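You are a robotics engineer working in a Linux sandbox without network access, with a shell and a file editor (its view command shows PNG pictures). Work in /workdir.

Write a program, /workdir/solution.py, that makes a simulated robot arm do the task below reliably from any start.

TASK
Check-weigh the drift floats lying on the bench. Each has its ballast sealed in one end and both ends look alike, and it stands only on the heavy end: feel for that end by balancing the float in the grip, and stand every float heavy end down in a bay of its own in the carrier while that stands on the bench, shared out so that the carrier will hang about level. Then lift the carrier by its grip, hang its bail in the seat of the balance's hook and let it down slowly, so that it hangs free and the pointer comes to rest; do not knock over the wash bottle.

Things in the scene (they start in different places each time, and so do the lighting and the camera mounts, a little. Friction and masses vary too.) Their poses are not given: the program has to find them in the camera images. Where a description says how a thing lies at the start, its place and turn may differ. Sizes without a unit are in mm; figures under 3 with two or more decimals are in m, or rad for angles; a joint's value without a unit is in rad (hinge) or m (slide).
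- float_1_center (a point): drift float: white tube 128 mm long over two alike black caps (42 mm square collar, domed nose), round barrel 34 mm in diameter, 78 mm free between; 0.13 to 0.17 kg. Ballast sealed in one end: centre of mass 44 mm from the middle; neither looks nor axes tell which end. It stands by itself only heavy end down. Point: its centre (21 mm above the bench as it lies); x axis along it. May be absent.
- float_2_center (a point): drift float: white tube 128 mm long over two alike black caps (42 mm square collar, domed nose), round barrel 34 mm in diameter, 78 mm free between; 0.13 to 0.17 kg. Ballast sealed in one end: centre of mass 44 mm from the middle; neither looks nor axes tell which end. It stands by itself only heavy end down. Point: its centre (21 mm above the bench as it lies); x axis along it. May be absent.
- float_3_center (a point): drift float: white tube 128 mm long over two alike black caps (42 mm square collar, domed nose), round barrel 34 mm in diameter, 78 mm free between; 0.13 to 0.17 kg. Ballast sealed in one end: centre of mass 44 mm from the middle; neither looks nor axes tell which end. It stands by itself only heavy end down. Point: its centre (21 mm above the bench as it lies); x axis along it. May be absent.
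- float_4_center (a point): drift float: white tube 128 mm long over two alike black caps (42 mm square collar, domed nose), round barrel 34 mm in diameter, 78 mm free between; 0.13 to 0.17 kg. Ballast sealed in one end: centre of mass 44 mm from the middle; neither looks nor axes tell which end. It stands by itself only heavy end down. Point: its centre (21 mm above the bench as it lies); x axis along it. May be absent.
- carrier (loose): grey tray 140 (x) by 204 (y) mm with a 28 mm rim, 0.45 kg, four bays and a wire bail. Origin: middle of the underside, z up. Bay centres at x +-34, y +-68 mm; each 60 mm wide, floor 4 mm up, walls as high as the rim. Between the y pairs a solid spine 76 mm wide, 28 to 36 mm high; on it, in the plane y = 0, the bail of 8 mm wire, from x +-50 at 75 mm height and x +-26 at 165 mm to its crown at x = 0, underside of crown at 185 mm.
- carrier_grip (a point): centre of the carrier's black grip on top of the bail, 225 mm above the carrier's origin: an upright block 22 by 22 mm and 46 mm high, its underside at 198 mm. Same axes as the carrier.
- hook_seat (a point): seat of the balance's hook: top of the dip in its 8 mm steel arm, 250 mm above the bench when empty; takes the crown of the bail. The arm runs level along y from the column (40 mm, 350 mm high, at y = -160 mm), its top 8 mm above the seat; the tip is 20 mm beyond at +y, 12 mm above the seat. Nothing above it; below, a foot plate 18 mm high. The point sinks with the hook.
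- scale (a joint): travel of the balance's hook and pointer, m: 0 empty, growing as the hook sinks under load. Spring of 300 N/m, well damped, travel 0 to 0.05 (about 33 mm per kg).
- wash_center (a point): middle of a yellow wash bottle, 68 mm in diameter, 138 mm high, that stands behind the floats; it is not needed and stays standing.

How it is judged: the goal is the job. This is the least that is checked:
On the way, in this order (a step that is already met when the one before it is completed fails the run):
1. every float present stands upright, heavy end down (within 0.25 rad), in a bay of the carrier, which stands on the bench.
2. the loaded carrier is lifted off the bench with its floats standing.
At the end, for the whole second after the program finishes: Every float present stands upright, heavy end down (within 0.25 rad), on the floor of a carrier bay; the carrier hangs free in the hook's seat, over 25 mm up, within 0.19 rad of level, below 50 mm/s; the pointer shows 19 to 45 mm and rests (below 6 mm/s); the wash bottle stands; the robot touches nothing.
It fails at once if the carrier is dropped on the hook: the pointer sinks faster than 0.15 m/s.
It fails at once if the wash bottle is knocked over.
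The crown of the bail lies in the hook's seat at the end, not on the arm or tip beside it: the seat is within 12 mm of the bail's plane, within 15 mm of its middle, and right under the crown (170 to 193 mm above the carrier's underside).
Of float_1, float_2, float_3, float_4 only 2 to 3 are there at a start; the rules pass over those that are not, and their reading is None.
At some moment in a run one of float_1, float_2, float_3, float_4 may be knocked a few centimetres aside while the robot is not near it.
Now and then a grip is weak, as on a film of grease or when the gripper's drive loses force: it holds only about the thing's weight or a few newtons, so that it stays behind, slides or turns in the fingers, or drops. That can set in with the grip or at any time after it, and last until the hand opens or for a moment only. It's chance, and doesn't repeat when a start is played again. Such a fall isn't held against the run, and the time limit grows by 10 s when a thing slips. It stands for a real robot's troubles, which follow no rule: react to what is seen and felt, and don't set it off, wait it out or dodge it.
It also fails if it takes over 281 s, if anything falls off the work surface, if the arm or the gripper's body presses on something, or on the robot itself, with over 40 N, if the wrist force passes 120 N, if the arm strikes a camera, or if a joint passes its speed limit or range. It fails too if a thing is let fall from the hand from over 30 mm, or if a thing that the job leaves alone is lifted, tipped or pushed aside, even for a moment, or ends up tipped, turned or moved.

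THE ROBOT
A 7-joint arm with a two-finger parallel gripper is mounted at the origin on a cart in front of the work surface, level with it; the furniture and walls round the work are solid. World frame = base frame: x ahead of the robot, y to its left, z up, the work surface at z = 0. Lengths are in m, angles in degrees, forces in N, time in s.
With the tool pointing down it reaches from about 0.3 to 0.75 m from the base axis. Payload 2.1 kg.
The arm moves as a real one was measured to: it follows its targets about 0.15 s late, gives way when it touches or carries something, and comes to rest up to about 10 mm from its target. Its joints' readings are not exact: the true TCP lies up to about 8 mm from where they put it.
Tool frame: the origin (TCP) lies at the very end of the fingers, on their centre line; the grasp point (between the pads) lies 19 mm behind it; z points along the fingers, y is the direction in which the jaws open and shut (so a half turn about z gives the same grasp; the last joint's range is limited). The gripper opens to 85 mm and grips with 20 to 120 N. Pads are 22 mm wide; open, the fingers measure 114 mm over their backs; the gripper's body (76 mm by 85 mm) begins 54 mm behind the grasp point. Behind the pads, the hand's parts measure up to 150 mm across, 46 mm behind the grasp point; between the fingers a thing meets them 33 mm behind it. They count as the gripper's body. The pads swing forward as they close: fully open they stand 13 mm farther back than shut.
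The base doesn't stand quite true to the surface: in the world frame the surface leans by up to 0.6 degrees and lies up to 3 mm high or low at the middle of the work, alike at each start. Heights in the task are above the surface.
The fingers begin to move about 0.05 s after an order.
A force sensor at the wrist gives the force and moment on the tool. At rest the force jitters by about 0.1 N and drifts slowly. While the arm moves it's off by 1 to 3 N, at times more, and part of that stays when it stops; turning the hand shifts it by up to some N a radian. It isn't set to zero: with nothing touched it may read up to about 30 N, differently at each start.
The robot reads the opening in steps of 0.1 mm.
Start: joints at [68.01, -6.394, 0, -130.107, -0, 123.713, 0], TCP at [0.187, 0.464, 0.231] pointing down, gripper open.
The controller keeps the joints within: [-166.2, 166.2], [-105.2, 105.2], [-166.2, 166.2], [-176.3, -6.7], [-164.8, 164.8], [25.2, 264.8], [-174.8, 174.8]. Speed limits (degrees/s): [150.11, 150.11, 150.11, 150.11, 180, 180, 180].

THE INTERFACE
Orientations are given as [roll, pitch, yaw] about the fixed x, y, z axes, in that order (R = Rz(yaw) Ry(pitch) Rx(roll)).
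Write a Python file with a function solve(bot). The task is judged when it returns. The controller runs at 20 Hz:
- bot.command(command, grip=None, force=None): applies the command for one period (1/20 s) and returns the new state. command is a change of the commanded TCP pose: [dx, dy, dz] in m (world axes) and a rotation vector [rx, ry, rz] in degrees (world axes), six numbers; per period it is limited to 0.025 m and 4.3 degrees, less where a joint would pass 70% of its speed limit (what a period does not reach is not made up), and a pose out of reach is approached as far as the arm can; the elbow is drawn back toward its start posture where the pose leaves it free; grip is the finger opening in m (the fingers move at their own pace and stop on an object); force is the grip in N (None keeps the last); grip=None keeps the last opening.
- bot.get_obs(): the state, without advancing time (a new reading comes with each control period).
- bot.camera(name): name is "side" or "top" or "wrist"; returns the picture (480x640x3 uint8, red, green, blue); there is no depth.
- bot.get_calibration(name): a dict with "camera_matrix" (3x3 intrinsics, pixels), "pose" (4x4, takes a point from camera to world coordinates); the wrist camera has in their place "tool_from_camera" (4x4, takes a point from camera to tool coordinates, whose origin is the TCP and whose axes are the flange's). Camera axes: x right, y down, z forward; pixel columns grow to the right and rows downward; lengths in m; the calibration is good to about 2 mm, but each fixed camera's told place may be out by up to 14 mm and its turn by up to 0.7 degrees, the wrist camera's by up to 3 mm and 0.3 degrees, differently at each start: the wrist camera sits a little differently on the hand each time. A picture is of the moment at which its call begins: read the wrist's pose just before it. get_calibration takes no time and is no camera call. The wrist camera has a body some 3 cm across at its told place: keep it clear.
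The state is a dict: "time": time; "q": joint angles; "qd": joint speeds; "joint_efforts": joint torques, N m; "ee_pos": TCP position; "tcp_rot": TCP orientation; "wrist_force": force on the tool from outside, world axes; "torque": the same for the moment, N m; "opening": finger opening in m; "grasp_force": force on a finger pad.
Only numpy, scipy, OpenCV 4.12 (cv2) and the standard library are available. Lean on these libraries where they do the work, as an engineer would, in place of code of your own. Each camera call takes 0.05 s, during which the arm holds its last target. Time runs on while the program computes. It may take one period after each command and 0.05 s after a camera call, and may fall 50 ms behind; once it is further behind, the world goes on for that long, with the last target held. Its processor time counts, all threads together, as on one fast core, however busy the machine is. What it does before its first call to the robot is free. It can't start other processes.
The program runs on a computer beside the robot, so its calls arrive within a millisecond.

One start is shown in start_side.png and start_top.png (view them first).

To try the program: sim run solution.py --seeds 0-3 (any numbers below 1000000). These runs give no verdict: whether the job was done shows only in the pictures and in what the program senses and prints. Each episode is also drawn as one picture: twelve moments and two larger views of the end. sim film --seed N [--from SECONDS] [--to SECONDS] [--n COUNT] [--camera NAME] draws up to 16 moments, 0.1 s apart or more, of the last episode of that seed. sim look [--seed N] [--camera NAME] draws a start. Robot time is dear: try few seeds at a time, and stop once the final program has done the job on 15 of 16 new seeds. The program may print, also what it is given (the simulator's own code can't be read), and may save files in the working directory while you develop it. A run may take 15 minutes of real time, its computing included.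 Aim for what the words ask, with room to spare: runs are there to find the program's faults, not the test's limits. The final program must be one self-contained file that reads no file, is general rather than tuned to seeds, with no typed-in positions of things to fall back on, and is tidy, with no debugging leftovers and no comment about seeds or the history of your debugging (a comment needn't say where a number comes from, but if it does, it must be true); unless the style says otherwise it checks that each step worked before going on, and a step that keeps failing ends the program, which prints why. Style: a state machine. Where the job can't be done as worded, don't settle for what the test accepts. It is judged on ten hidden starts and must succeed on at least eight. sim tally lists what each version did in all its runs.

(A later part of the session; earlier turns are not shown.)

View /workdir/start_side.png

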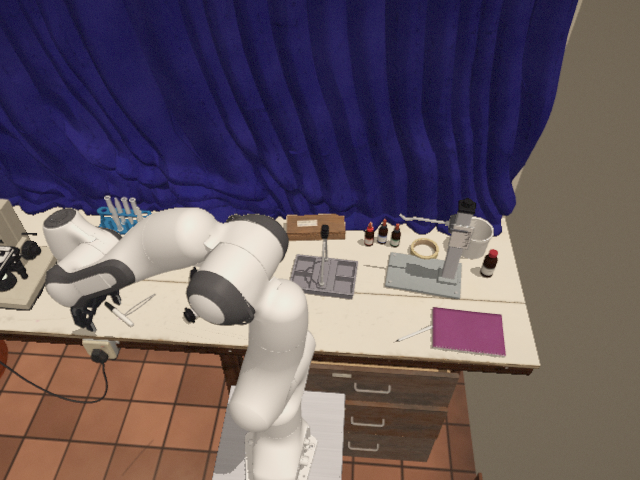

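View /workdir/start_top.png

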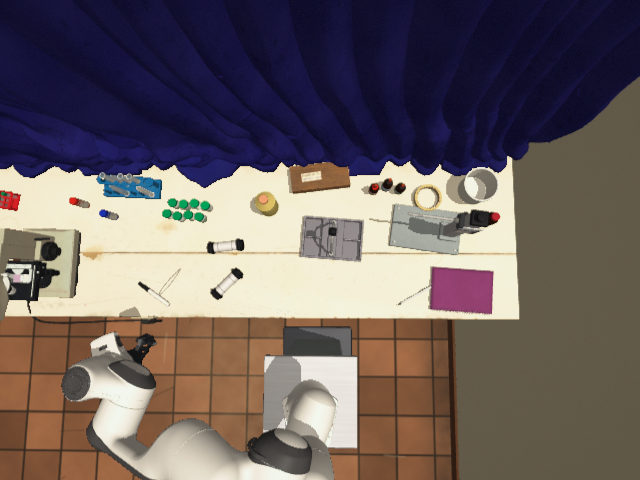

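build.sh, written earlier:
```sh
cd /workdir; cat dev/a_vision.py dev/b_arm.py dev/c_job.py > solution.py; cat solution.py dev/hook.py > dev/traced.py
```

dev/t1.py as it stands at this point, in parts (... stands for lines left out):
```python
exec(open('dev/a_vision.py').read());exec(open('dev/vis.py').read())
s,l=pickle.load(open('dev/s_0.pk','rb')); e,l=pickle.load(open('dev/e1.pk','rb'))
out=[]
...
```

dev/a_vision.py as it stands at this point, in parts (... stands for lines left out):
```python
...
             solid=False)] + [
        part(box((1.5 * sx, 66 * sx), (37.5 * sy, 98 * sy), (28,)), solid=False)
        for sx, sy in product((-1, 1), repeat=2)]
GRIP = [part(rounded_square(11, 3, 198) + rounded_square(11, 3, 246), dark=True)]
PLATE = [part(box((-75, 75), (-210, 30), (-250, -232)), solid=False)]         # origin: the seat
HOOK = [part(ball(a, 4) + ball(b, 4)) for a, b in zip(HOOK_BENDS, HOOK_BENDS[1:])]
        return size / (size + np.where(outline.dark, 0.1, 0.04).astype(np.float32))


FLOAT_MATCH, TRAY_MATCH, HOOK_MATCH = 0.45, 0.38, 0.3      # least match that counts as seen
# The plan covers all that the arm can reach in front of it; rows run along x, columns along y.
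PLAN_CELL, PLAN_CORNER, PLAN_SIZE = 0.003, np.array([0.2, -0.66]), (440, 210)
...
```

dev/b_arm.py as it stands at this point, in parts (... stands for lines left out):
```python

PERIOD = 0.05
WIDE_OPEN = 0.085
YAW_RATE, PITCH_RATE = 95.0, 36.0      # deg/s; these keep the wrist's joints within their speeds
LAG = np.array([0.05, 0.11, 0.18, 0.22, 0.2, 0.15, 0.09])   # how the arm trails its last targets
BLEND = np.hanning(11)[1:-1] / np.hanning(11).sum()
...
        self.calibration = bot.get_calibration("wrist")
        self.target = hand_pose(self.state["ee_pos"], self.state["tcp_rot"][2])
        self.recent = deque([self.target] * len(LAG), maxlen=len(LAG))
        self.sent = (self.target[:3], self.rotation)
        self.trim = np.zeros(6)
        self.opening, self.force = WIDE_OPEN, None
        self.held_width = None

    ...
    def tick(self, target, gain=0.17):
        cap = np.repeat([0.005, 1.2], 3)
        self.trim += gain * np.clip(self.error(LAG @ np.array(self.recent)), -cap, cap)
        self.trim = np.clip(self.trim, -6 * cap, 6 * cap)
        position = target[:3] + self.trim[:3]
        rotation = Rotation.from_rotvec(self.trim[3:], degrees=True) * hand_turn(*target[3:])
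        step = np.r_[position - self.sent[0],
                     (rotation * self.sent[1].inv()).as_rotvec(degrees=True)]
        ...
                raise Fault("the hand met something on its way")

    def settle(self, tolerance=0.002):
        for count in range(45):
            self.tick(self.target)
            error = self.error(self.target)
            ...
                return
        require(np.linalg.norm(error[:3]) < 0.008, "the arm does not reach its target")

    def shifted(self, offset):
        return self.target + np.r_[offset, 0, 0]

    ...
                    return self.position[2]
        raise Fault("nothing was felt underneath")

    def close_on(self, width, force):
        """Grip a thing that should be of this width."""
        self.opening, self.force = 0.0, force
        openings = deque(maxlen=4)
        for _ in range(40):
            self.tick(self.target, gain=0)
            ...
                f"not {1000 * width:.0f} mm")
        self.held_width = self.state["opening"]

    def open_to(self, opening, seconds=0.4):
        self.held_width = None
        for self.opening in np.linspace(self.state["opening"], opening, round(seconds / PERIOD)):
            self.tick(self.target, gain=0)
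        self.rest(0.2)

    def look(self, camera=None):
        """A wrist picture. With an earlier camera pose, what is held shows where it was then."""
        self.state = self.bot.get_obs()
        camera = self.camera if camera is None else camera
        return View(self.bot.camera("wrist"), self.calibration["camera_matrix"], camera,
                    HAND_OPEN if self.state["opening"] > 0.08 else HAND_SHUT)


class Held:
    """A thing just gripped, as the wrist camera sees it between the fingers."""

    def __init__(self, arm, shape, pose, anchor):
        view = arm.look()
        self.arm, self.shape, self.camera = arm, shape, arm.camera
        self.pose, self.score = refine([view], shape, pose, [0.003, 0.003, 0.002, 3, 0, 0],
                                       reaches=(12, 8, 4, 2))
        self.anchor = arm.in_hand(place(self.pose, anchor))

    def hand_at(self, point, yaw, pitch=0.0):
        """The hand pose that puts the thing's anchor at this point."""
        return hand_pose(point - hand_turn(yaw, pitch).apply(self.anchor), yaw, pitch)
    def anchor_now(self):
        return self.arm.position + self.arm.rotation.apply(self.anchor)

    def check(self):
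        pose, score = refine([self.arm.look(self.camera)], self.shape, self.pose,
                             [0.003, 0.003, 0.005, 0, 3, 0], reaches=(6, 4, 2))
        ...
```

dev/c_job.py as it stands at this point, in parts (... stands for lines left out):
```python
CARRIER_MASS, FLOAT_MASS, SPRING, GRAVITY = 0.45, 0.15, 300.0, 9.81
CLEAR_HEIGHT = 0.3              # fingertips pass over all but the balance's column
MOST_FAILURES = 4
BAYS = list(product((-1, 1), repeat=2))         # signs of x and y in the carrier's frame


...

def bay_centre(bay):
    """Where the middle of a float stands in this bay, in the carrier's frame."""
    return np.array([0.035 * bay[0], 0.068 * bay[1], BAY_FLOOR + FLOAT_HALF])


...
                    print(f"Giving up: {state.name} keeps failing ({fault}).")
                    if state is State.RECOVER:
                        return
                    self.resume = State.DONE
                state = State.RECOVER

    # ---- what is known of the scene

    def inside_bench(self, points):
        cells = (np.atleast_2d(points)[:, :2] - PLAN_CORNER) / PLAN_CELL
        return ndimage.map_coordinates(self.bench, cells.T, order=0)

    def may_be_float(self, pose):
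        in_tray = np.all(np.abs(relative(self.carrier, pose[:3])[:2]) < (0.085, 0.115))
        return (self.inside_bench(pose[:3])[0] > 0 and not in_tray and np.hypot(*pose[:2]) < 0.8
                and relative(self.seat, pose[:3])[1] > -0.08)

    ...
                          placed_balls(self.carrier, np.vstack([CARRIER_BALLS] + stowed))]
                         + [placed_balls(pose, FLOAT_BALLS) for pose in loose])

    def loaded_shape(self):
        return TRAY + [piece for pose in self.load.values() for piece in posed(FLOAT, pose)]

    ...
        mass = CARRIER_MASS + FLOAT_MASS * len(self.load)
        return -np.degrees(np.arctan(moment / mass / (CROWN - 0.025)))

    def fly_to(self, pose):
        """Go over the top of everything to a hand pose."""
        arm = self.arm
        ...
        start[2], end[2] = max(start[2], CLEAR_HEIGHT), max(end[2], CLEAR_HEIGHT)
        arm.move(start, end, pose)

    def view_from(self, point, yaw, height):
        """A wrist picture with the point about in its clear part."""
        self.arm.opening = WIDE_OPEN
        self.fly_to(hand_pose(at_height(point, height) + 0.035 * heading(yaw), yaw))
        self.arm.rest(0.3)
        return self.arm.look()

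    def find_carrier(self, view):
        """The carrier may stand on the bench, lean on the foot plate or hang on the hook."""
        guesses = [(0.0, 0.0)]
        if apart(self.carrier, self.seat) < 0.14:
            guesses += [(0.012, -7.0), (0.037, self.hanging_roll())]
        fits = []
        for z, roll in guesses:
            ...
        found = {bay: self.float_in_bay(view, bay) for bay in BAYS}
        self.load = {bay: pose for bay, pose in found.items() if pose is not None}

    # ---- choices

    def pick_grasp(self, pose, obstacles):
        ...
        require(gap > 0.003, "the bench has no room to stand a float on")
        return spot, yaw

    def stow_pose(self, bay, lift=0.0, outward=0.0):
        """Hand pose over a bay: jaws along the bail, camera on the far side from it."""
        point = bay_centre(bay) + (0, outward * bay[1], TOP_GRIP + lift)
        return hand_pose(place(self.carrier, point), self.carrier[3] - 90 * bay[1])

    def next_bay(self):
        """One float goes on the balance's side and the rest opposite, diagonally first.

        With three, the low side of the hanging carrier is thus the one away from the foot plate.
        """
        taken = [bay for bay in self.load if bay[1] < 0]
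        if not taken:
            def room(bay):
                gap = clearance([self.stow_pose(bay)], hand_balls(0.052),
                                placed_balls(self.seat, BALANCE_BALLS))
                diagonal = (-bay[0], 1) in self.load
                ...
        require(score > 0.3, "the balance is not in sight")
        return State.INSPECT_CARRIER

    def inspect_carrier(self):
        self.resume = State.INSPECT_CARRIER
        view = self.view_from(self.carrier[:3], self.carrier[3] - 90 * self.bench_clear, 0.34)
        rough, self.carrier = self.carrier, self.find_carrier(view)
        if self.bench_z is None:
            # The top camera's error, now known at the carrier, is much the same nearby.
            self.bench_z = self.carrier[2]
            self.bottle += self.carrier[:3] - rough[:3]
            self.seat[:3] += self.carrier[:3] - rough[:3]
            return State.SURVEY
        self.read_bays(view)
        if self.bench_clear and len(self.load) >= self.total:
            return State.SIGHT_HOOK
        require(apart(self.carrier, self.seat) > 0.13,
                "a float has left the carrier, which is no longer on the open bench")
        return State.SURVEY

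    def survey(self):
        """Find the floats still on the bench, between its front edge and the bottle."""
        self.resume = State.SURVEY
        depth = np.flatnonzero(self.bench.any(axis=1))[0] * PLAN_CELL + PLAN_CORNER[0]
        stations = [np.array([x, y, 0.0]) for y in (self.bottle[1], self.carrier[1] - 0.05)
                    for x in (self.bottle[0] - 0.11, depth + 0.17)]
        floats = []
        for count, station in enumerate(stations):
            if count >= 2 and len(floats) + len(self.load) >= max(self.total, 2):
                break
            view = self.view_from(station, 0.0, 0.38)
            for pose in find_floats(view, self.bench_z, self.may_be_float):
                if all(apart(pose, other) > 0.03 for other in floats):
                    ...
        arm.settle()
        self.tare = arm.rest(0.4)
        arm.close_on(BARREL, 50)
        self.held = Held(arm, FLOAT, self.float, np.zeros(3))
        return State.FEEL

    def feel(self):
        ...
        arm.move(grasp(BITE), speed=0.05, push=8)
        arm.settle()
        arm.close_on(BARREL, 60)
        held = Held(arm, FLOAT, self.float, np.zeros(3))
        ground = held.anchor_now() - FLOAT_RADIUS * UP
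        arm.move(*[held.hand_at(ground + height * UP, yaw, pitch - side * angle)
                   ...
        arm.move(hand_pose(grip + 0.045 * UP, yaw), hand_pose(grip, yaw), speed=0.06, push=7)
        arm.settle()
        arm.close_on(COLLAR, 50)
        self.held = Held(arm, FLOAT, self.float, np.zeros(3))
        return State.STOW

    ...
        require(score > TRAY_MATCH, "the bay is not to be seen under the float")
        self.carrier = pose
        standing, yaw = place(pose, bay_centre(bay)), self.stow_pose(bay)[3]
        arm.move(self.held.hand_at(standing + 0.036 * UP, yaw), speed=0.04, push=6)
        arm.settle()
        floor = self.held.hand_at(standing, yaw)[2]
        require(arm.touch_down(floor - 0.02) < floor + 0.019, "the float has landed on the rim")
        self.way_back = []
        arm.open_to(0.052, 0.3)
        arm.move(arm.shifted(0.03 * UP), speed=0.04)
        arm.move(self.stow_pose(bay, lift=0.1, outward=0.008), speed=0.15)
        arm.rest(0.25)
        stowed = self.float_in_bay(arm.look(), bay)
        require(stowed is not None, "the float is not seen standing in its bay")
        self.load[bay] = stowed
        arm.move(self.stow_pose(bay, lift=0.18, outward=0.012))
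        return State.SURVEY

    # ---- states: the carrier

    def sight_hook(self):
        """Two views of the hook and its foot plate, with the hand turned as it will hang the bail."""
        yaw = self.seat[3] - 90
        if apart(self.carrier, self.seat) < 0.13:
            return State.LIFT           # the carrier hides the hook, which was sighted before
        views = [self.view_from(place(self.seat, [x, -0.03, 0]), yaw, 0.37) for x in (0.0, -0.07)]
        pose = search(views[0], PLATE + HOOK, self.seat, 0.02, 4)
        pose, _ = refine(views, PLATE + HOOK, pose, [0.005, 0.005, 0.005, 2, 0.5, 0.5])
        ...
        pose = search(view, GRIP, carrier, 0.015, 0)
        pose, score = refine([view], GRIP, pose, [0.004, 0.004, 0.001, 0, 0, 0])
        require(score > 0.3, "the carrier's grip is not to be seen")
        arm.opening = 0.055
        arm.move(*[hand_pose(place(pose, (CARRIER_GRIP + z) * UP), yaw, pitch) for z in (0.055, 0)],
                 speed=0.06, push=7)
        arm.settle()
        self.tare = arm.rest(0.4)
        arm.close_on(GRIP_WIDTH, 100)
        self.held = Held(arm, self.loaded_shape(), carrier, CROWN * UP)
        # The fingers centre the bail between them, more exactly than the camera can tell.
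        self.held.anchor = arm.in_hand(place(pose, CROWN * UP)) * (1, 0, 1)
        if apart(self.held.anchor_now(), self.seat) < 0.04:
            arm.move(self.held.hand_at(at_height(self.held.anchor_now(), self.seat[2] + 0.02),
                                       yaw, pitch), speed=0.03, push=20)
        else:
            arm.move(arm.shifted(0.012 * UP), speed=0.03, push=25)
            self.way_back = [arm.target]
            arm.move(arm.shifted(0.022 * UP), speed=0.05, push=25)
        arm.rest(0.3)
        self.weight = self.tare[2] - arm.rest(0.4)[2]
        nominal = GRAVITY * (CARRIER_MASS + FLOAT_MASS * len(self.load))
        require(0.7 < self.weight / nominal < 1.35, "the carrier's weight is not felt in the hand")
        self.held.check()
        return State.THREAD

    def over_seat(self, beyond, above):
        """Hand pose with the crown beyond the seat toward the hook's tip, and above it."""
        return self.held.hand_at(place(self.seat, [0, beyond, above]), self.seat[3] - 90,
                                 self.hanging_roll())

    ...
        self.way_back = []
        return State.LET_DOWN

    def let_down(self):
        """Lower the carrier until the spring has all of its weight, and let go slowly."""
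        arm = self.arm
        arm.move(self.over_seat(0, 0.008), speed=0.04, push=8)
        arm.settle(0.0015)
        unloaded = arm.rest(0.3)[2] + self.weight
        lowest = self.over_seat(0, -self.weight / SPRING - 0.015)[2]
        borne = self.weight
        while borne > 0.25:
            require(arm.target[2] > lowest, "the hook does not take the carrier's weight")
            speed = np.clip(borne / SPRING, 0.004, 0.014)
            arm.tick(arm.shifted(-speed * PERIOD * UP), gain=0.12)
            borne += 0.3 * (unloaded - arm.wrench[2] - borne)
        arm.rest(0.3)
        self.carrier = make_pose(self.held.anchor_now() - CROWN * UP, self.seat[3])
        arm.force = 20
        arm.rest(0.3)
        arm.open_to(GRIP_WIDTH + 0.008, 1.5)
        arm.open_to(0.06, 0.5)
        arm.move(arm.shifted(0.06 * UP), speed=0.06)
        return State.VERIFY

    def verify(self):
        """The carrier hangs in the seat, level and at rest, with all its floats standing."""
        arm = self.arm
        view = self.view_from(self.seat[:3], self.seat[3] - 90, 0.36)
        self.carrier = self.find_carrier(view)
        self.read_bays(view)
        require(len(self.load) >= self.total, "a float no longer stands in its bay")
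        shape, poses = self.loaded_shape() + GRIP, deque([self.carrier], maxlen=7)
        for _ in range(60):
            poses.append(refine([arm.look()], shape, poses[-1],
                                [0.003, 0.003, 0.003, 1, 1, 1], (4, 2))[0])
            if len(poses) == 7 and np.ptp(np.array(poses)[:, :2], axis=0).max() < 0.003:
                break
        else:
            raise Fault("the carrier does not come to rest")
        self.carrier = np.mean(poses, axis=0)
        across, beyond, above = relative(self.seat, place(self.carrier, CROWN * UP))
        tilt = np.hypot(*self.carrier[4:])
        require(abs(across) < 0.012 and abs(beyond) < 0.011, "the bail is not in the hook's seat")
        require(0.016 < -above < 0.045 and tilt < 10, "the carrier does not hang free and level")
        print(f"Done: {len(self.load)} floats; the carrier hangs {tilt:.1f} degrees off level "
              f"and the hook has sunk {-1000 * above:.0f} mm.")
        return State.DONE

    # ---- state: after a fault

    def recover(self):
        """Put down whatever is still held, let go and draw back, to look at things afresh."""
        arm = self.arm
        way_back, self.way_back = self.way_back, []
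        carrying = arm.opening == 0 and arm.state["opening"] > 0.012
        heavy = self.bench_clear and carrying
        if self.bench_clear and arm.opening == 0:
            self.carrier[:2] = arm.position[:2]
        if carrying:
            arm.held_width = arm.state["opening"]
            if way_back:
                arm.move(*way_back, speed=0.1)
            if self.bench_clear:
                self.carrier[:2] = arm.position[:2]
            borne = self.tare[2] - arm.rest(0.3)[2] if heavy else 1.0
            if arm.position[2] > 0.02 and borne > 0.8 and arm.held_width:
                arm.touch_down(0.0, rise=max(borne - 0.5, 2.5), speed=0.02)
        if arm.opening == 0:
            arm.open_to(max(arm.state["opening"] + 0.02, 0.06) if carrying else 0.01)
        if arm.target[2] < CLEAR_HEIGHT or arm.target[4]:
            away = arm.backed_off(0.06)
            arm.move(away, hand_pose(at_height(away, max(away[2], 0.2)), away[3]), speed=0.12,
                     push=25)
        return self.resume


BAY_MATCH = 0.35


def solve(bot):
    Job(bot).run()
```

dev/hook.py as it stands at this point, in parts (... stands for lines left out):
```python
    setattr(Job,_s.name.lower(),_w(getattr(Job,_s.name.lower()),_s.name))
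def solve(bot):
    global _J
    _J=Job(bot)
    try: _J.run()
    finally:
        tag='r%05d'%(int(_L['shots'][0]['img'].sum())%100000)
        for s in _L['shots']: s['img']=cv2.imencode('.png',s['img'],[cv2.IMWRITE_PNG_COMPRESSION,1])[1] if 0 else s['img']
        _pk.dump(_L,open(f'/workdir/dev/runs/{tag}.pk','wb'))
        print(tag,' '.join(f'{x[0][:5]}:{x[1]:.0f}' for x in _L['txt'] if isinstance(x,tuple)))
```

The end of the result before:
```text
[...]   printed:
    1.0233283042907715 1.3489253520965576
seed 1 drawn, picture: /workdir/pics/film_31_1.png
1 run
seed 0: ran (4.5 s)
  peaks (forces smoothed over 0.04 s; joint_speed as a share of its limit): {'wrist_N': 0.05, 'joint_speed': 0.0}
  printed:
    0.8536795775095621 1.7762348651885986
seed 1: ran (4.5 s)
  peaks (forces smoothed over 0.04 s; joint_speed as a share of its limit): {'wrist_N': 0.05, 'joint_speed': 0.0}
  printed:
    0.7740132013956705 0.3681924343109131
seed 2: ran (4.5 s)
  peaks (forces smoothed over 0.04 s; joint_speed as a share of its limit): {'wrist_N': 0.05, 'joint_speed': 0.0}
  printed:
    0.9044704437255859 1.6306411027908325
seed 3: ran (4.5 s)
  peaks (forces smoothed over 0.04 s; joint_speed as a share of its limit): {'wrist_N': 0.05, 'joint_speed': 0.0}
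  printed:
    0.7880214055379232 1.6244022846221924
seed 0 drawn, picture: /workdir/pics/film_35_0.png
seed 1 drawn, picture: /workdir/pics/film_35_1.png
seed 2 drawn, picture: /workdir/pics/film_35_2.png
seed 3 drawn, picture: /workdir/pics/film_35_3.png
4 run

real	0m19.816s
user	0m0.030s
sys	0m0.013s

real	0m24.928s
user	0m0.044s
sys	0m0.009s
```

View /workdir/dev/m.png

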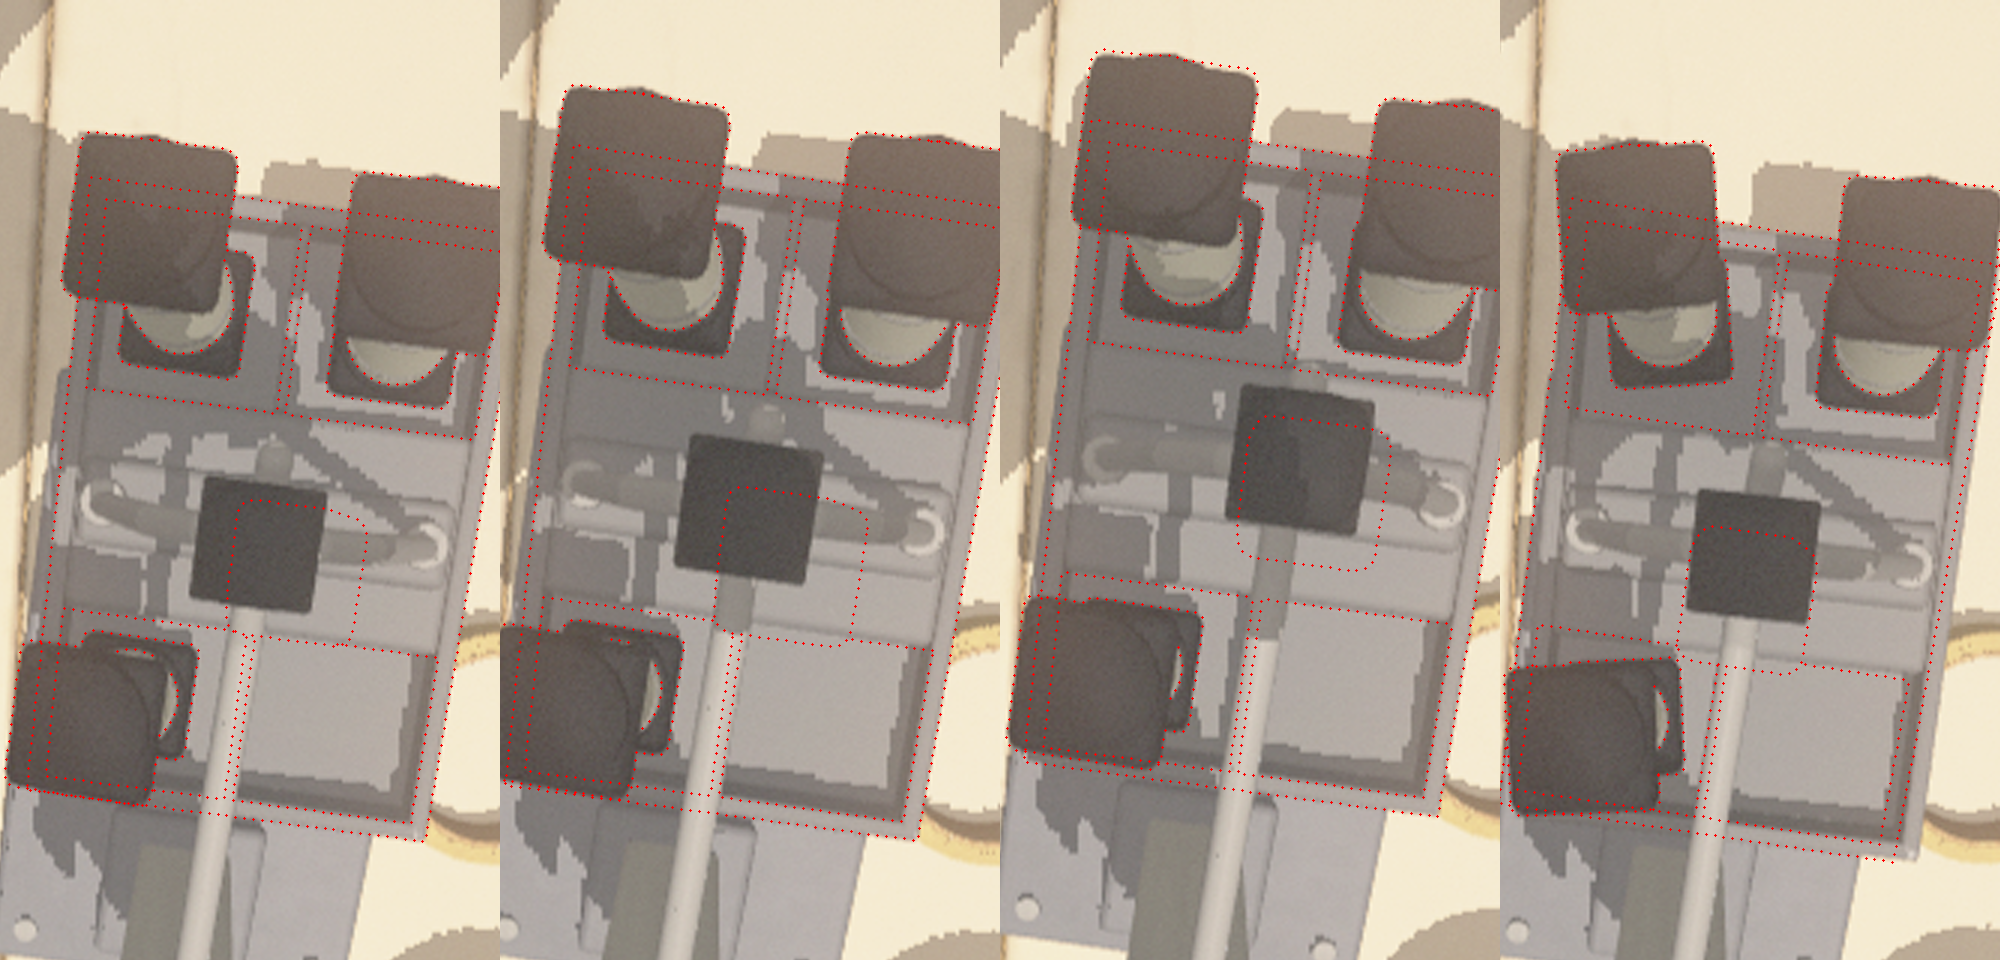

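```bash
cd /workdir; cat > dev/ed.py <<'E'
def edit(fn,*pairs):
    s=open(fn).read()
    for p in pairs:
        if len(p)==2:
            assert s.count(p[0])==1,(s.count(p[0]),p[0]); s=s.replace(*p)
        else:
            a=s.index(p[0]); b=s.index(p[1],a); s=s[:a]+p[2]+s[b:]
    open(fn,'w').write(s)
E
python3 - <<'E'
exec(open('dev/ed.py').read())
edit('dev/a_vision.py',
("GRIP = [part(rounded_square(11, 3, 198) + rounded_square(11, 3, 246), dark=True)]","GRIP = [part(rounded_square(10.5, 1.5, 200) + rounded_square(10.5, 1.5, 245), dark=True)]"),
("FLOAT_MATCH, TRAY_MATCH, HOOK_MATCH = 0.45, 0.38, 0.3      # least match that counts as seen","# The least match that counts as seen.\nFLOAT_MATCH, BAY_MATCH, TRAY_MATCH, GRIP_MATCH, HOOK_MATCH = 0.42, 0.36, 0.33, 0.25, 0.3"),
)
edit('dev/b_arm.py',
("YAW_RATE, PITCH_RATE = 95.0, 36.0      # deg/s; these keep the wrist's joints within their speeds","YAW_RATE, PITCH_RATE = 78.0, 42.0      # deg/s, within what the controller passes on in full"),
('''        self.sent = (self.target[:3], self.rotation)
        self.trim = np.zeros(6)
''','''        self.sent, self.trim = (self.position, self.rotation), np.zeros(6)
'''),
('''        self.trim = np.clip(self.trim, -6 * cap, 6 * cap)
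''',''),
('''        position = target[:3] + self.trim[:3]
''','''        position = target[:3] + self.trim[:3]
'''),
('''        for count in range(45):''','''    def shifted''','''        for count in range(50):
            self.tick(self.target)
            error = self.error(self.target)
            miss = max(np.linalg.norm(error[:3]), np.linalg.norm(error[3:]) / 500)
            if count >= 4 and miss < tolerance * (1 + count / 40):
                return
        require(miss < 0.008, "the arm does not reach its target")

    def start_afresh(self):
        """Take the pose that the hand is in as its target, with what is commanded unchanged."""
        offset = self.target[:3] - self.position
        self.trim[:3] += offset
        self.target = self.shifted(-offset)
        self.recent.extend([self.target] * len(LAG))

'''),
('''    def close_on(self, width, force):
        """Grip a thing that should be of this width."""
        self.opening, self.force = 0.0, force
''','''    def close_on(self, width, force, seconds=0.3):
        """Grip a thing that should be of this width."""
        self.force = force
        self.ramp_fingers(width - 0.002, seconds)
        self.opening = 0.0
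'''),
('''    def open_to(self''','''    def look''','''    def open_to(self, opening, seconds=0.4):
        self.held_width = None
        self.ramp_fingers(opening, seconds)
        self.rest(0.15)

    def ramp_fingers(self, opening, seconds):
        for width in np.linspace(self.state["opening"], opening, round(seconds / PERIOD) + 1)[1:]:
            self.opening = width
            self.tick(self.target, gain=0)

'''),
('''class Held:''','''    def hand_at''','''class Held:
    """A thing in the hand, with one point of it, the anchor, known in the tool frame."""

    def __init__(self, arm, anchor):
        self.arm, self.anchor, self.camera = arm, arm.in_hand(anchor), arm.camera

'''),
)
s=open('dev/b_arm.py').read(); s=s[:s.index('    def check(self):')].rstrip()+'''


class HeldFloat(Held):
    """A float just gripped, as the wrist camera sees it between the fingers."""

    def __init__(self, arm, pose):
        view = arm.look()
        lean = 0 if is_lying(pose) else 2
        self.pose, self.score = refine([view], FLOAT, pose, [0.003, 0.003, 0.002, 3, lean, lean],
                                       reaches=(12, 8, 4, 2))
        # A standing float is placed by its foot, so its middle is taken as straight above that.
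        middle = place(self.pose, -0.05 * UP) + 0.05 * UP if lean else self.pose[:3]
        super().__init__(arm, middle)

    def check(self):
        pose, score = refine([self.arm.look(self.camera)], FLOAT, self.pose,
                             [0.003, 0.003, 0.005, 0, 3, 0], reaches=(6, 4, 2))
        shift = np.linalg.norm(pose[:3] - self.pose[:3])
        require(score > 0.65 * self.score and shift < 0.006 and abs(pose[4] - self.pose[4]) < 7,
                "the float has slid or turned in the fingers")


class HeldCarrier(Held):
    """The carrier just gripped, anchored at its crown."""

    def __init__(self, arm, crown, pose, floats):
        super().__init__(arm, crown)
        self.anchor[1] = 0.0        # the fingers centre the bail between them
        self.pose, self.floats = pose, floats
        self.pose = self.sight()

    def sight(self):
        view = self.arm.look(self.camera)
        for pose in self.floats:
            view.hide(FLOAT, pose)
        return refine([view], TRAY, self.pose, [0.003, 0.003, 0.01, 1, 0, 0], (7, 5, 3, 2))[0]

    def check(self):
        require(self.pose[2] - self.sight()[2] < 0.008, "the carrier has slid in the fingers")
'''
open('dev/b_arm.py','w').write(s)

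edit('dev/c_job.py',
('''BAYS = list''','''LEAN = 1.65                     # a float, rolling on its nose, leans this much more than its floor
BAYS = list'''),
('''    return np.array([0.035 * bay[0]''','''    return np.array([0.034 * bay[0]'''),
('''    def loaded_shape''','''    def fly_to''','''    def hanging_tilt(self):
        """Pitch and roll at which the loaded carrier's weight comes under its crown."""
        moment = FLOAT_MASS * sum(pose[:2] for pose in self.load.values())
        mass = CARRIER_MASS + FLOAT_MASS * len(self.load)
        return np.degrees(moment / mass / PENDULUM) * (1, -1)

    def on_hook(self):
        across, beyond, _ = relative(self.seat, place(self.carrier, CROWN * UP))
        return abs(across) < 0.035 and beyond < 0.022

    def left_at(self, crown, yaw):
        """The carrier's pose if let go here: on the hook, leaning on the foot plate, or flat."""
        beyond = relative(self.seat, crown)[1]
        if beyond < 0.022:
            pose = np.r_[0, 0, 0, yaw, self.hanging_tilt()]
            pose[:3] = at_height(crown, self.seat[2] - self.weight / SPRING) - place(pose, CROWN * UP)
            return pose
        slope = 0.018 / (beyond + 0.072) if beyond < 0.13 else 0.0
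        return np.r_[at_height(crown, self.bench_z + 0.102 * slope), yaw, 0, -np.degrees(slope)]

'''),
('''    def find_carrier''','''    # ---- choices''','''    def find_tray(self, view, span, yaw_span):
        pose = search(view, TRAY, self.carrier, span, yaw_span)
        self.carrier, score = refine([view], TRAY, pose, [0.005, 0.005, 0.005, 3, 0, 0])
        return score

    def find_grip(self, view, span):
        """The carrier's pose, shifted to put its grip where that is seen."""
        pose = search(view, GRIP, self.carrier, span, 0)
        pose, score = refine([view], GRIP, pose, [0.004, 0.004, 0, 0, 0, 0])
        require(score > GRIP_MATCH, "the carrier's grip is not to be seen")
        return pose

    def float_in_bay(self, view, bay):
        """Pose of a float standing in this bay, or None."""
        tilt = self.carrier[4:]
        pose = np.r_[place(self.carrier, bay_centre(bay) - FLOAT_HALF * UP), self.carrier[3],
                     LEAN * tilt]
        pose[:3] = place(pose, FLOAT_HALF * UP)
        pose = search(view, FLOAT, pose, 0.016, 20)
        pose, score = refine([view], FLOAT, pose, [0.004, 0.004, 0.002, 5, 2, 2], (6, 4, 3, 2))
        height = relative(self.carrier, pose[:3])[2] - bay_centre(bay)[2]
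        return pose if score > BAY_MATCH and abs(height) < 0.014 else None

    def note_stowed(self, bay, pose):
        foot = relative(self.carrier, place(pose, -FLOAT_HALF * UP))
        self.load[bay] = make_pose(at_height(foot, bay_centre(bay)[2]), pose[3] - self.carrier[3])

    def examine_carrier(self, view, span):
        """Find the carrier and what stands in it; returns the poses of those floats."""
        self.find_tray(view, span, 250 * span)
        floats = {bay: self.float_in_bay(view, bay) for bay in BAYS}
        floats = {bay: pose for bay, pose in floats.items() if pose is not None}
        grip = self.find_grip(view, 0.025) if self.carrier[4:].any() else None
        for pose in floats.values():
            view.hide(FLOAT, pose)
        require(self.find_tray(view, 0.012, 2) > TRAY_MATCH, "the carrier is not where it should be")
        if grip is not None:
            # Its tilt shows in how far the grip stands off the middle of the tray.
            rim = place(self.carrier, 0.028 * UP)
            x, y, z = relative(make_pose(rim, self.carrier[3]), place(grip, 0.24 * UP))
            self.carrier[4:] = np.degrees(np.arctan2([x, -y], z))
            self.carrier[:3] += rim - place(self.carrier, 0.028 * UP)
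        self.load = {}
        for bay, pose in floats.items():
            self.note_stowed(bay, pose)
        return list(floats.values())

'''),
('''    def stow_pose''','''    def next_bay''','''    def stow_pose(self, bay, lift=0.0, outward=0.0):
        """Hand pose over a bay: jaws along the bail, camera on the far side from it."""
        point = bay_centre(bay) + (0, outward * bay[1], TOP_GRIP + lift)
        return hand_pose(place(self.carrier, point), self.carrier[3] - 90 * bay[1])

    def ballast_shift(self, bay):
        """Three floats are each set off the middle of their bays, toward the empty bay."""
        if self.total != 3:
            return np.zeros(3)
        single = next((other for other in self.load if other[1] < 0), bay)
        return np.array([-0.005 * single[0], -0.006, 0.0])

'''),
('''                gap = clearance([self.stow_pose(bay)], hand_balls(0.052),''','''                gap = clearance([self.stow_pose(bay, outward=0.006)], hand_balls(0.052),'''),
('''    def inspect_carrier''','''    def survey''','''    def inspect_carrier(self):
        self.resume = State.INSPECT_CARRIER
        view = self.view_from(self.carrier[:3], self.carrier[3] - 90 * self.bench_clear, 0.34)
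        if self.bench_z is None:
            rough = self.carrier
            require(self.find_tray(view, 0.045, 6) > TRAY_MATCH, "the carrier is not to be seen")
            # The top camera's error, now known at the carrier, is much the same nearby.
            self.bottle += self.carrier[:3] - rough[:3]
            self.seat[:3] += self.carrier[:3] - rough[:3]
            self.bench_z = self.carrier[2]
            return State.SURVEY
        self.examine_carrier(view, 0.03)
        if self.bench_clear and len(self.load) >= self.total:
            return State.SIGHT_HOOK
        require(not self.carrier[4:].any(), "a float has left the carrier, which is off the bench")
        return State.SURVEY

'''),
('''        stations = [np''','''            view = self.view_from(station''','''        rows = [depth + 0.17, self.bottle[0] - 0.11]
        if not self.load:
            rows.reverse()
        stations = [np.array([x, y, 0.0]) for y in (self.bottle[1], self.carrier[1] - 0.05)
                    for x in rows]
        floats = []
        for count, station in enumerate(stations):
            if count > (not self.load) and len(floats) + len(self.load) >= max(self.total, 2):
                break
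'''),
('''        self.held = Held(arm, FLOAT, self.float, np.zeros(3))
        return State.FEEL''','''        self.held = HeldFloat(arm, self.float)
        return State.FEEL'''),
('''        held = Held(arm, FLOAT, self.float, np.zeros(3))
        ground''','''        held = HeldFloat(arm, self.float)
        ground'''),
('''        self.held = Held(arm, FLOAT, self.float, np.zeros(3))
        return State.STOW''','''        self.held = HeldFloat(arm, self.float)
        return State.STOW'''),
('''        arm.move(self.held.hand_at(standing + 0.036''','''    # ---- states: the carrier''','''        arm.move(self.held.hand_at(standing + 0.036 * UP, yaw), speed=0.04, push=6)
        arm.settle()
        arm.move(self.held.hand_at(standing + 0.011 * UP, yaw), speed=0.025, push=4)
        standing = place(pose, bay_centre(bay) + self.ballast_shift(bay))
        arm.move(self.held.hand_at(standing + 0.007 * UP, yaw), speed=0.02, push=10)
        arm.touch_down(arm.target[2] - 0.025, speed=0.015)
        self.way_back = []
        arm.open_to(0.052, 0.3)
        arm.move(arm.shifted(0.03 * UP), speed=0.04)
        arm.move(self.stow_pose(bay, lift=0.1, outward=0.008), speed=0.15)
        arm.rest(0.25)
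        stowed = self.float_in_bay(arm.look(), bay)
        require(stowed is not None, "the float is not seen standing in its bay")
        self.note_stowed(bay, stowed)
        arm.move(self.stow_pose(bay, lift=0.18, outward=0.012))
        return State.SURVEY

'''),
('''        if apart(self.carrier, self.seat) < 0.13:
            return State.LIFT           # the carrier hides the hook, which was sighted before
''','''        if self.weight:         # sighted before the carrier was first lifted, and now hidden by it
            return State.VERIFY if self.on_hook() else State.LIFT
'''),
('''        view = arm.look()
        pose = search(view, GRIP, carrier, 0.015, 0)''','''        arm.opening = 0.055''','''        pose = self.find_grip(arm.look(), 0.015)
'''),
('''        arm.close_on(GRIP_WIDTH, 100)''','''            arm.move(self.held.hand_at(at_height''','''        arm.close_on(GRIP_WIDTH, 100, seconds=0.8)
        self.held = HeldCarrier(arm, place(pose, CROWN * UP), carrier, [
            np.r_[place(carrier, stowed[:3]), carrier[3:]] for stowed in self.load.values()])
        if self.on_hook():
'''),
('''            arm.move(arm.shifted(0.012 * UP), speed=0.03, push=25)
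            self.way_back = [arm.target]
            arm.move(arm.shifted(0.022 * UP), speed=0.05, push=25)
        arm.rest(0.3)
        self.weight = self.tare[2] - arm.rest(0.4)[2]
''','''            self.way_back = [arm.shifted(0.022 * UP)]
            arm.move(arm.shifted(0.034 * UP), speed=0.03, push=25)
        arm.settle(0.004)
        weight = self.tare[2] - arm.rest(0.4)[2]
'''),
('''        require(0.7 < self.weight / nominal < 1.35, "the carrier's weight is not felt in the hand")
''','''        require(0.75 < weight / nominal < 1.35, "the carrier's weight is not felt in the hand")
        self.weight = weight
'''),
("                                 self.hanging_roll())","                                 self.hanging_tilt()[1])"),
('''    def let_down''','''    # ---- state: after a fault''','''    def let_down(self):
        """Lower the carrier, yielding sideways, until the spring has its weight; let go slowly."""
        arm = self.arm
        arm.settle(0.003)
        unloaded = arm.rest(0.3)[:3] + self.weight * UP
        arm.move(self.over_seat(0, 0.01), speed=0.025, push=12)
        start, force = arm.target, -self.weight * UP
        while -force[2] > 0.2:
            require(start[2] - arm.target[2] < self.weight / SPRING + 0.025
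                    and apart(start, arm.target) < 0.018, "the hook does not take the weight")
            sideways = np.sign(force[:2]) * np.clip(np.abs(force[:2]) - 0.3, 0, 2) * 0.003
            sinking = np.clip(force[2] / SPRING, -0.014, -0.004)
            arm.tick(arm.shifted(PERIOD * np.r_[sideways, sinking]), gain=0.12)
            force = force + 0.3 * (arm.wrench[:3] - unloaded - force)
        arm.rest(0.2)
        self.carrier = self.left_at(self.held.anchor_now(), self.seat[3])
        arm.force = 20
        arm.rest(0.2)
        arm.open_to(GRIP_WIDTH + 0.008, 1.5)
        arm.open_to(0.06, 0.4)
        arm.move(arm.shifted(0.06 * UP), speed=0.08)
        return State.VERIFY

    def verify(self):
        """The carrier hangs in the seat, level and at rest, with all its floats standing."""
        arm = self.arm
        self.resume = State.VERIFY
        self.view_from(self.seat[:3], self.seat[3] - 90, 0.34, look=False)
        arm.rest(1.0)
        floats = self.examine_carrier(arm.look(), 0.016)
        require(len(floats) >= self.total, "a float no longer stands in its bay")
        for _ in range(6):
            arm.rest(0.2)
            view = arm.look()
            before, floats = floats, [refine([view], FLOAT, pose, [0.004, 0.004, 0, 3, 2, 2],
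                                             (6, 3, 2))[0] for pose in floats]
            if max(map(apart, before, floats)) < 0.002:
                break
            arm.rest(1.0)
        else:
            raise Fault("the carrier does not come to rest")
        across, beyond, above = relative(self.seat, place(self.carrier, CROWN * UP))
        tilt = np.hypot(*self.carrier[4:])
        lean = max(np.hypot(*pose[4:]) for pose in floats)
        require(tilt < 10 and lean < 14, "the carrier does not hang level")
        self.resume = State.LIFT
        require(abs(across) < 0.012 and abs(beyond) < 0.011 and 0.012 < -above < 0.048,
                "the bail is not in the hook's seat")
        print(f"Done: {len(floats)} floats leaning at most {lean:.1f} deg, carrier {tilt:.1f} deg "
              f"off level, crown {1000 * across:.0f} mm across and {1000 * beyond:.0f} mm along "
              f"from the seat, hook sunk by {-1000 * above:.0f} mm under {self.weight:.1f} N.")
        return State.DONE

'''),
('''        way_back, self.way_back = self.way_back, []''','''        if arm.target[2] < CLEAR_HEIGHT or''','''        way_back, self.way_back = self.way_back, []
        if arm.opening == 0:
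            try:
                if arm.held_width:
                    self.put_down(way_back)
            except Fault as fault:
                if arm.held_width:
                    raise
                print(f"{arm.state['time']:.1f} s: while putting it down, {fault}")
            if self.bench_clear:
                self.carrier = self.left_at(self.held.anchor_now(), arm.target[3] + 90)
            arm.open_to(0.052 if way_back else 0.07)
'''),
('''BAY_MATCH = 0.35


''',''),
('''        return self.resume
''','''        return self.resume

    def put_down(self, way_back):
        arm = self.arm
        if way_back:
            arm.move(*way_back, speed=0.1)
        borne = self.tare[2] - arm.rest(0.3)[2]
        if not self.bench_clear:
            if arm.position[2] > 0.02:
                arm.touch_down(0.0, speed=0.03)
        elif borne > 1.0:
            arm.touch_down(arm.target[2] - 0.11, rise=borne - 0.5)
'''),
('''    def view_from(self, point, yaw, height):''','''    def view_from(self, point, yaw, height, look=True):'''),
('''        return self.arm.look()

    def find_tray''','''        return self.arm.look() if look else None

    def find_tray'''),
('''LEAN = 1.65''','''PENDULUM = 0.125                # effective depth of the loaded carrier's weight below its crown
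LEAN = 1.65'''),
)
edit('dev/b_arm.py',('''    def start_afresh''','''    def shifted''',''))
edit('dev/hook.py',("    _J=Job(bot)\n","    _J=Job(bot); import time; _t=time.time()\n"),("print(tag,","print(tag,'wall',round(time.time()-_t),'pics',len(_L['shots']),"))
E
sh dev/build.sh; time sim run dev/traced.py --seeds 1-4
```

```text
seed 1: ran (210.47 s, 3.42 s of it while the program computed)
  peaks (forces smoothed over 0.04 s; joint_speed as a share of its limit): {'wrist_N': 9.75, 'joint_speed': 0.51}
  printed:
    105.2 s: FEEL failed: the float's weight is not felt in the hand
    130.6 s: ERECT failed: it slipped out of the fingers
    Done: 3 floats leaning at most 8.9 deg, carrier 4.8 deg off level, crown 1 mm across and -4 mm along from the seat, hook sunk by 25 mm under 9.2 N.
    r25630 wall 662 pics 59 LOCAT:0 INSPE:0 SURVE:4 PICK:7 FEEL:13 LAY_O:15 ERECT:20 TAKE:32 STOW:36 SURVE:49 PICK:52 FEEL:59 LAY_O:61 ERECT:65 TAKE:78 STOW:81 SURVE:95 PICK:97 FEEL:103 RECOV:105 SURVE:110 PICK:112 FEEL:119 LAY_O:120 ERECT:126 RECOV:131 SURVE:133 PICK:135 FEEL:142 LAY_O:144 ERECT:147 TAKE:160 STOW:163 SURVE:177 INSPE:179 SIGHT:182 LIFT:184 THREA:193 LET_D:198 VERIF:207
seed 2: ran (131.73 s, 3.48 s of it while the program computed)
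  peaks (forces smoothed over 0.04 s; joint_speed as a share of its limit): {'wrist_N': 8.27, 'joint_speed': 0.47}
  printed:
    56.5 s: PICK failed: the float is not where it should be
    Done: 2 floats leaning at most 0.7 deg, carrier 0.9 deg off level, crown -1 mm across and 1 mm along from the seat, hook sunk by 24 mm under 7.6 N.
    r06810 wall 358 pics 39 LOCAT:0 INSPE:0 SURVE:4 PICK:8 FEEL:14 LAY_O:16 ERECT:22 TAKE:35 STOW:38 SURVE:52 PICK:54 RECOV:57 SURVE:58 PICK:59 FEEL:65 LAY_O:67 ERECT:71 TAKE:83 STOW:87 SURVE:98 INSPE:101 SIGHT:103 LIFT:106 THREA:114 LET_D:119 VERIF:128
seed 3: ran (127.88 s, 2.93 s of it while the program computed)
  peaks (forces smoothed over 0.04 s; joint_speed as a share of its limit): {'wrist_N': 8.88, 'joint_speed': 0.51}
  printed:
    Done: 2 floats leaning at most 2.8 deg, carrier 2.2 deg off level, crown 1 mm across and -0 mm along from the seat, hook sunk by 20 mm under 7.5 N.
    r54821 wall 340 pics 37 LOCAT:0 INSPE:0 SURVE:4 PICK:7 FEEL:14 LAY_O:16 ERECT:22 TAKE:34 STOW:38 SURVE:50 PICK:52 FEEL:58 LAY_O:60 ERECT:66 TAKE:78 STOW:81 SURVE:93 INSPE:95 SIGHT:98 LIFT:101 THREA:109 LET_D:115 VERIF:124
seed 4: ran (127.47 s, 2.87 s of it while the program computed)
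  peaks (forces smoothed over 0.04 s; joint_speed as a share of its limit): {'wrist_N': 8.15, 'joint_speed': 0.52}
  printed:
    Done: 2 floats leaning at most 1.1 deg, carrier 0.2 deg off level, crown -1 mm across and -5 mm along from the seat, hook sunk by 33 mm under 7.7 N.
    r32760 wall 348 pics 37 LOCAT:0 INSPE:0 SURVE:4 PICK:7 FEEL:13 LAY_O:15 ERECT:20 TAKE:33 STOW:36 SURVE:48 PICK:51 FEEL:57 LAY_O:59 ERECT:65 TAKE:77 STOW:80 SURVE:94 INSPE:96 SIGHT:98 LIFT:102 THREA:110 LET_D:115 VERIF:124
seed 1 drawn, picture: /workdir/pics/film_39_1.png
seed 2 drawn, picture: /workdir/pics/film_39_2.png
seed 3 drawn, picture: /workdir/pics/film_39_3.png
seed 4 drawn, picture: /workdir/pics/film_39_4.png
4 run

real	11m33.777s
user	0m0.038s
sys	0m0.026s
```

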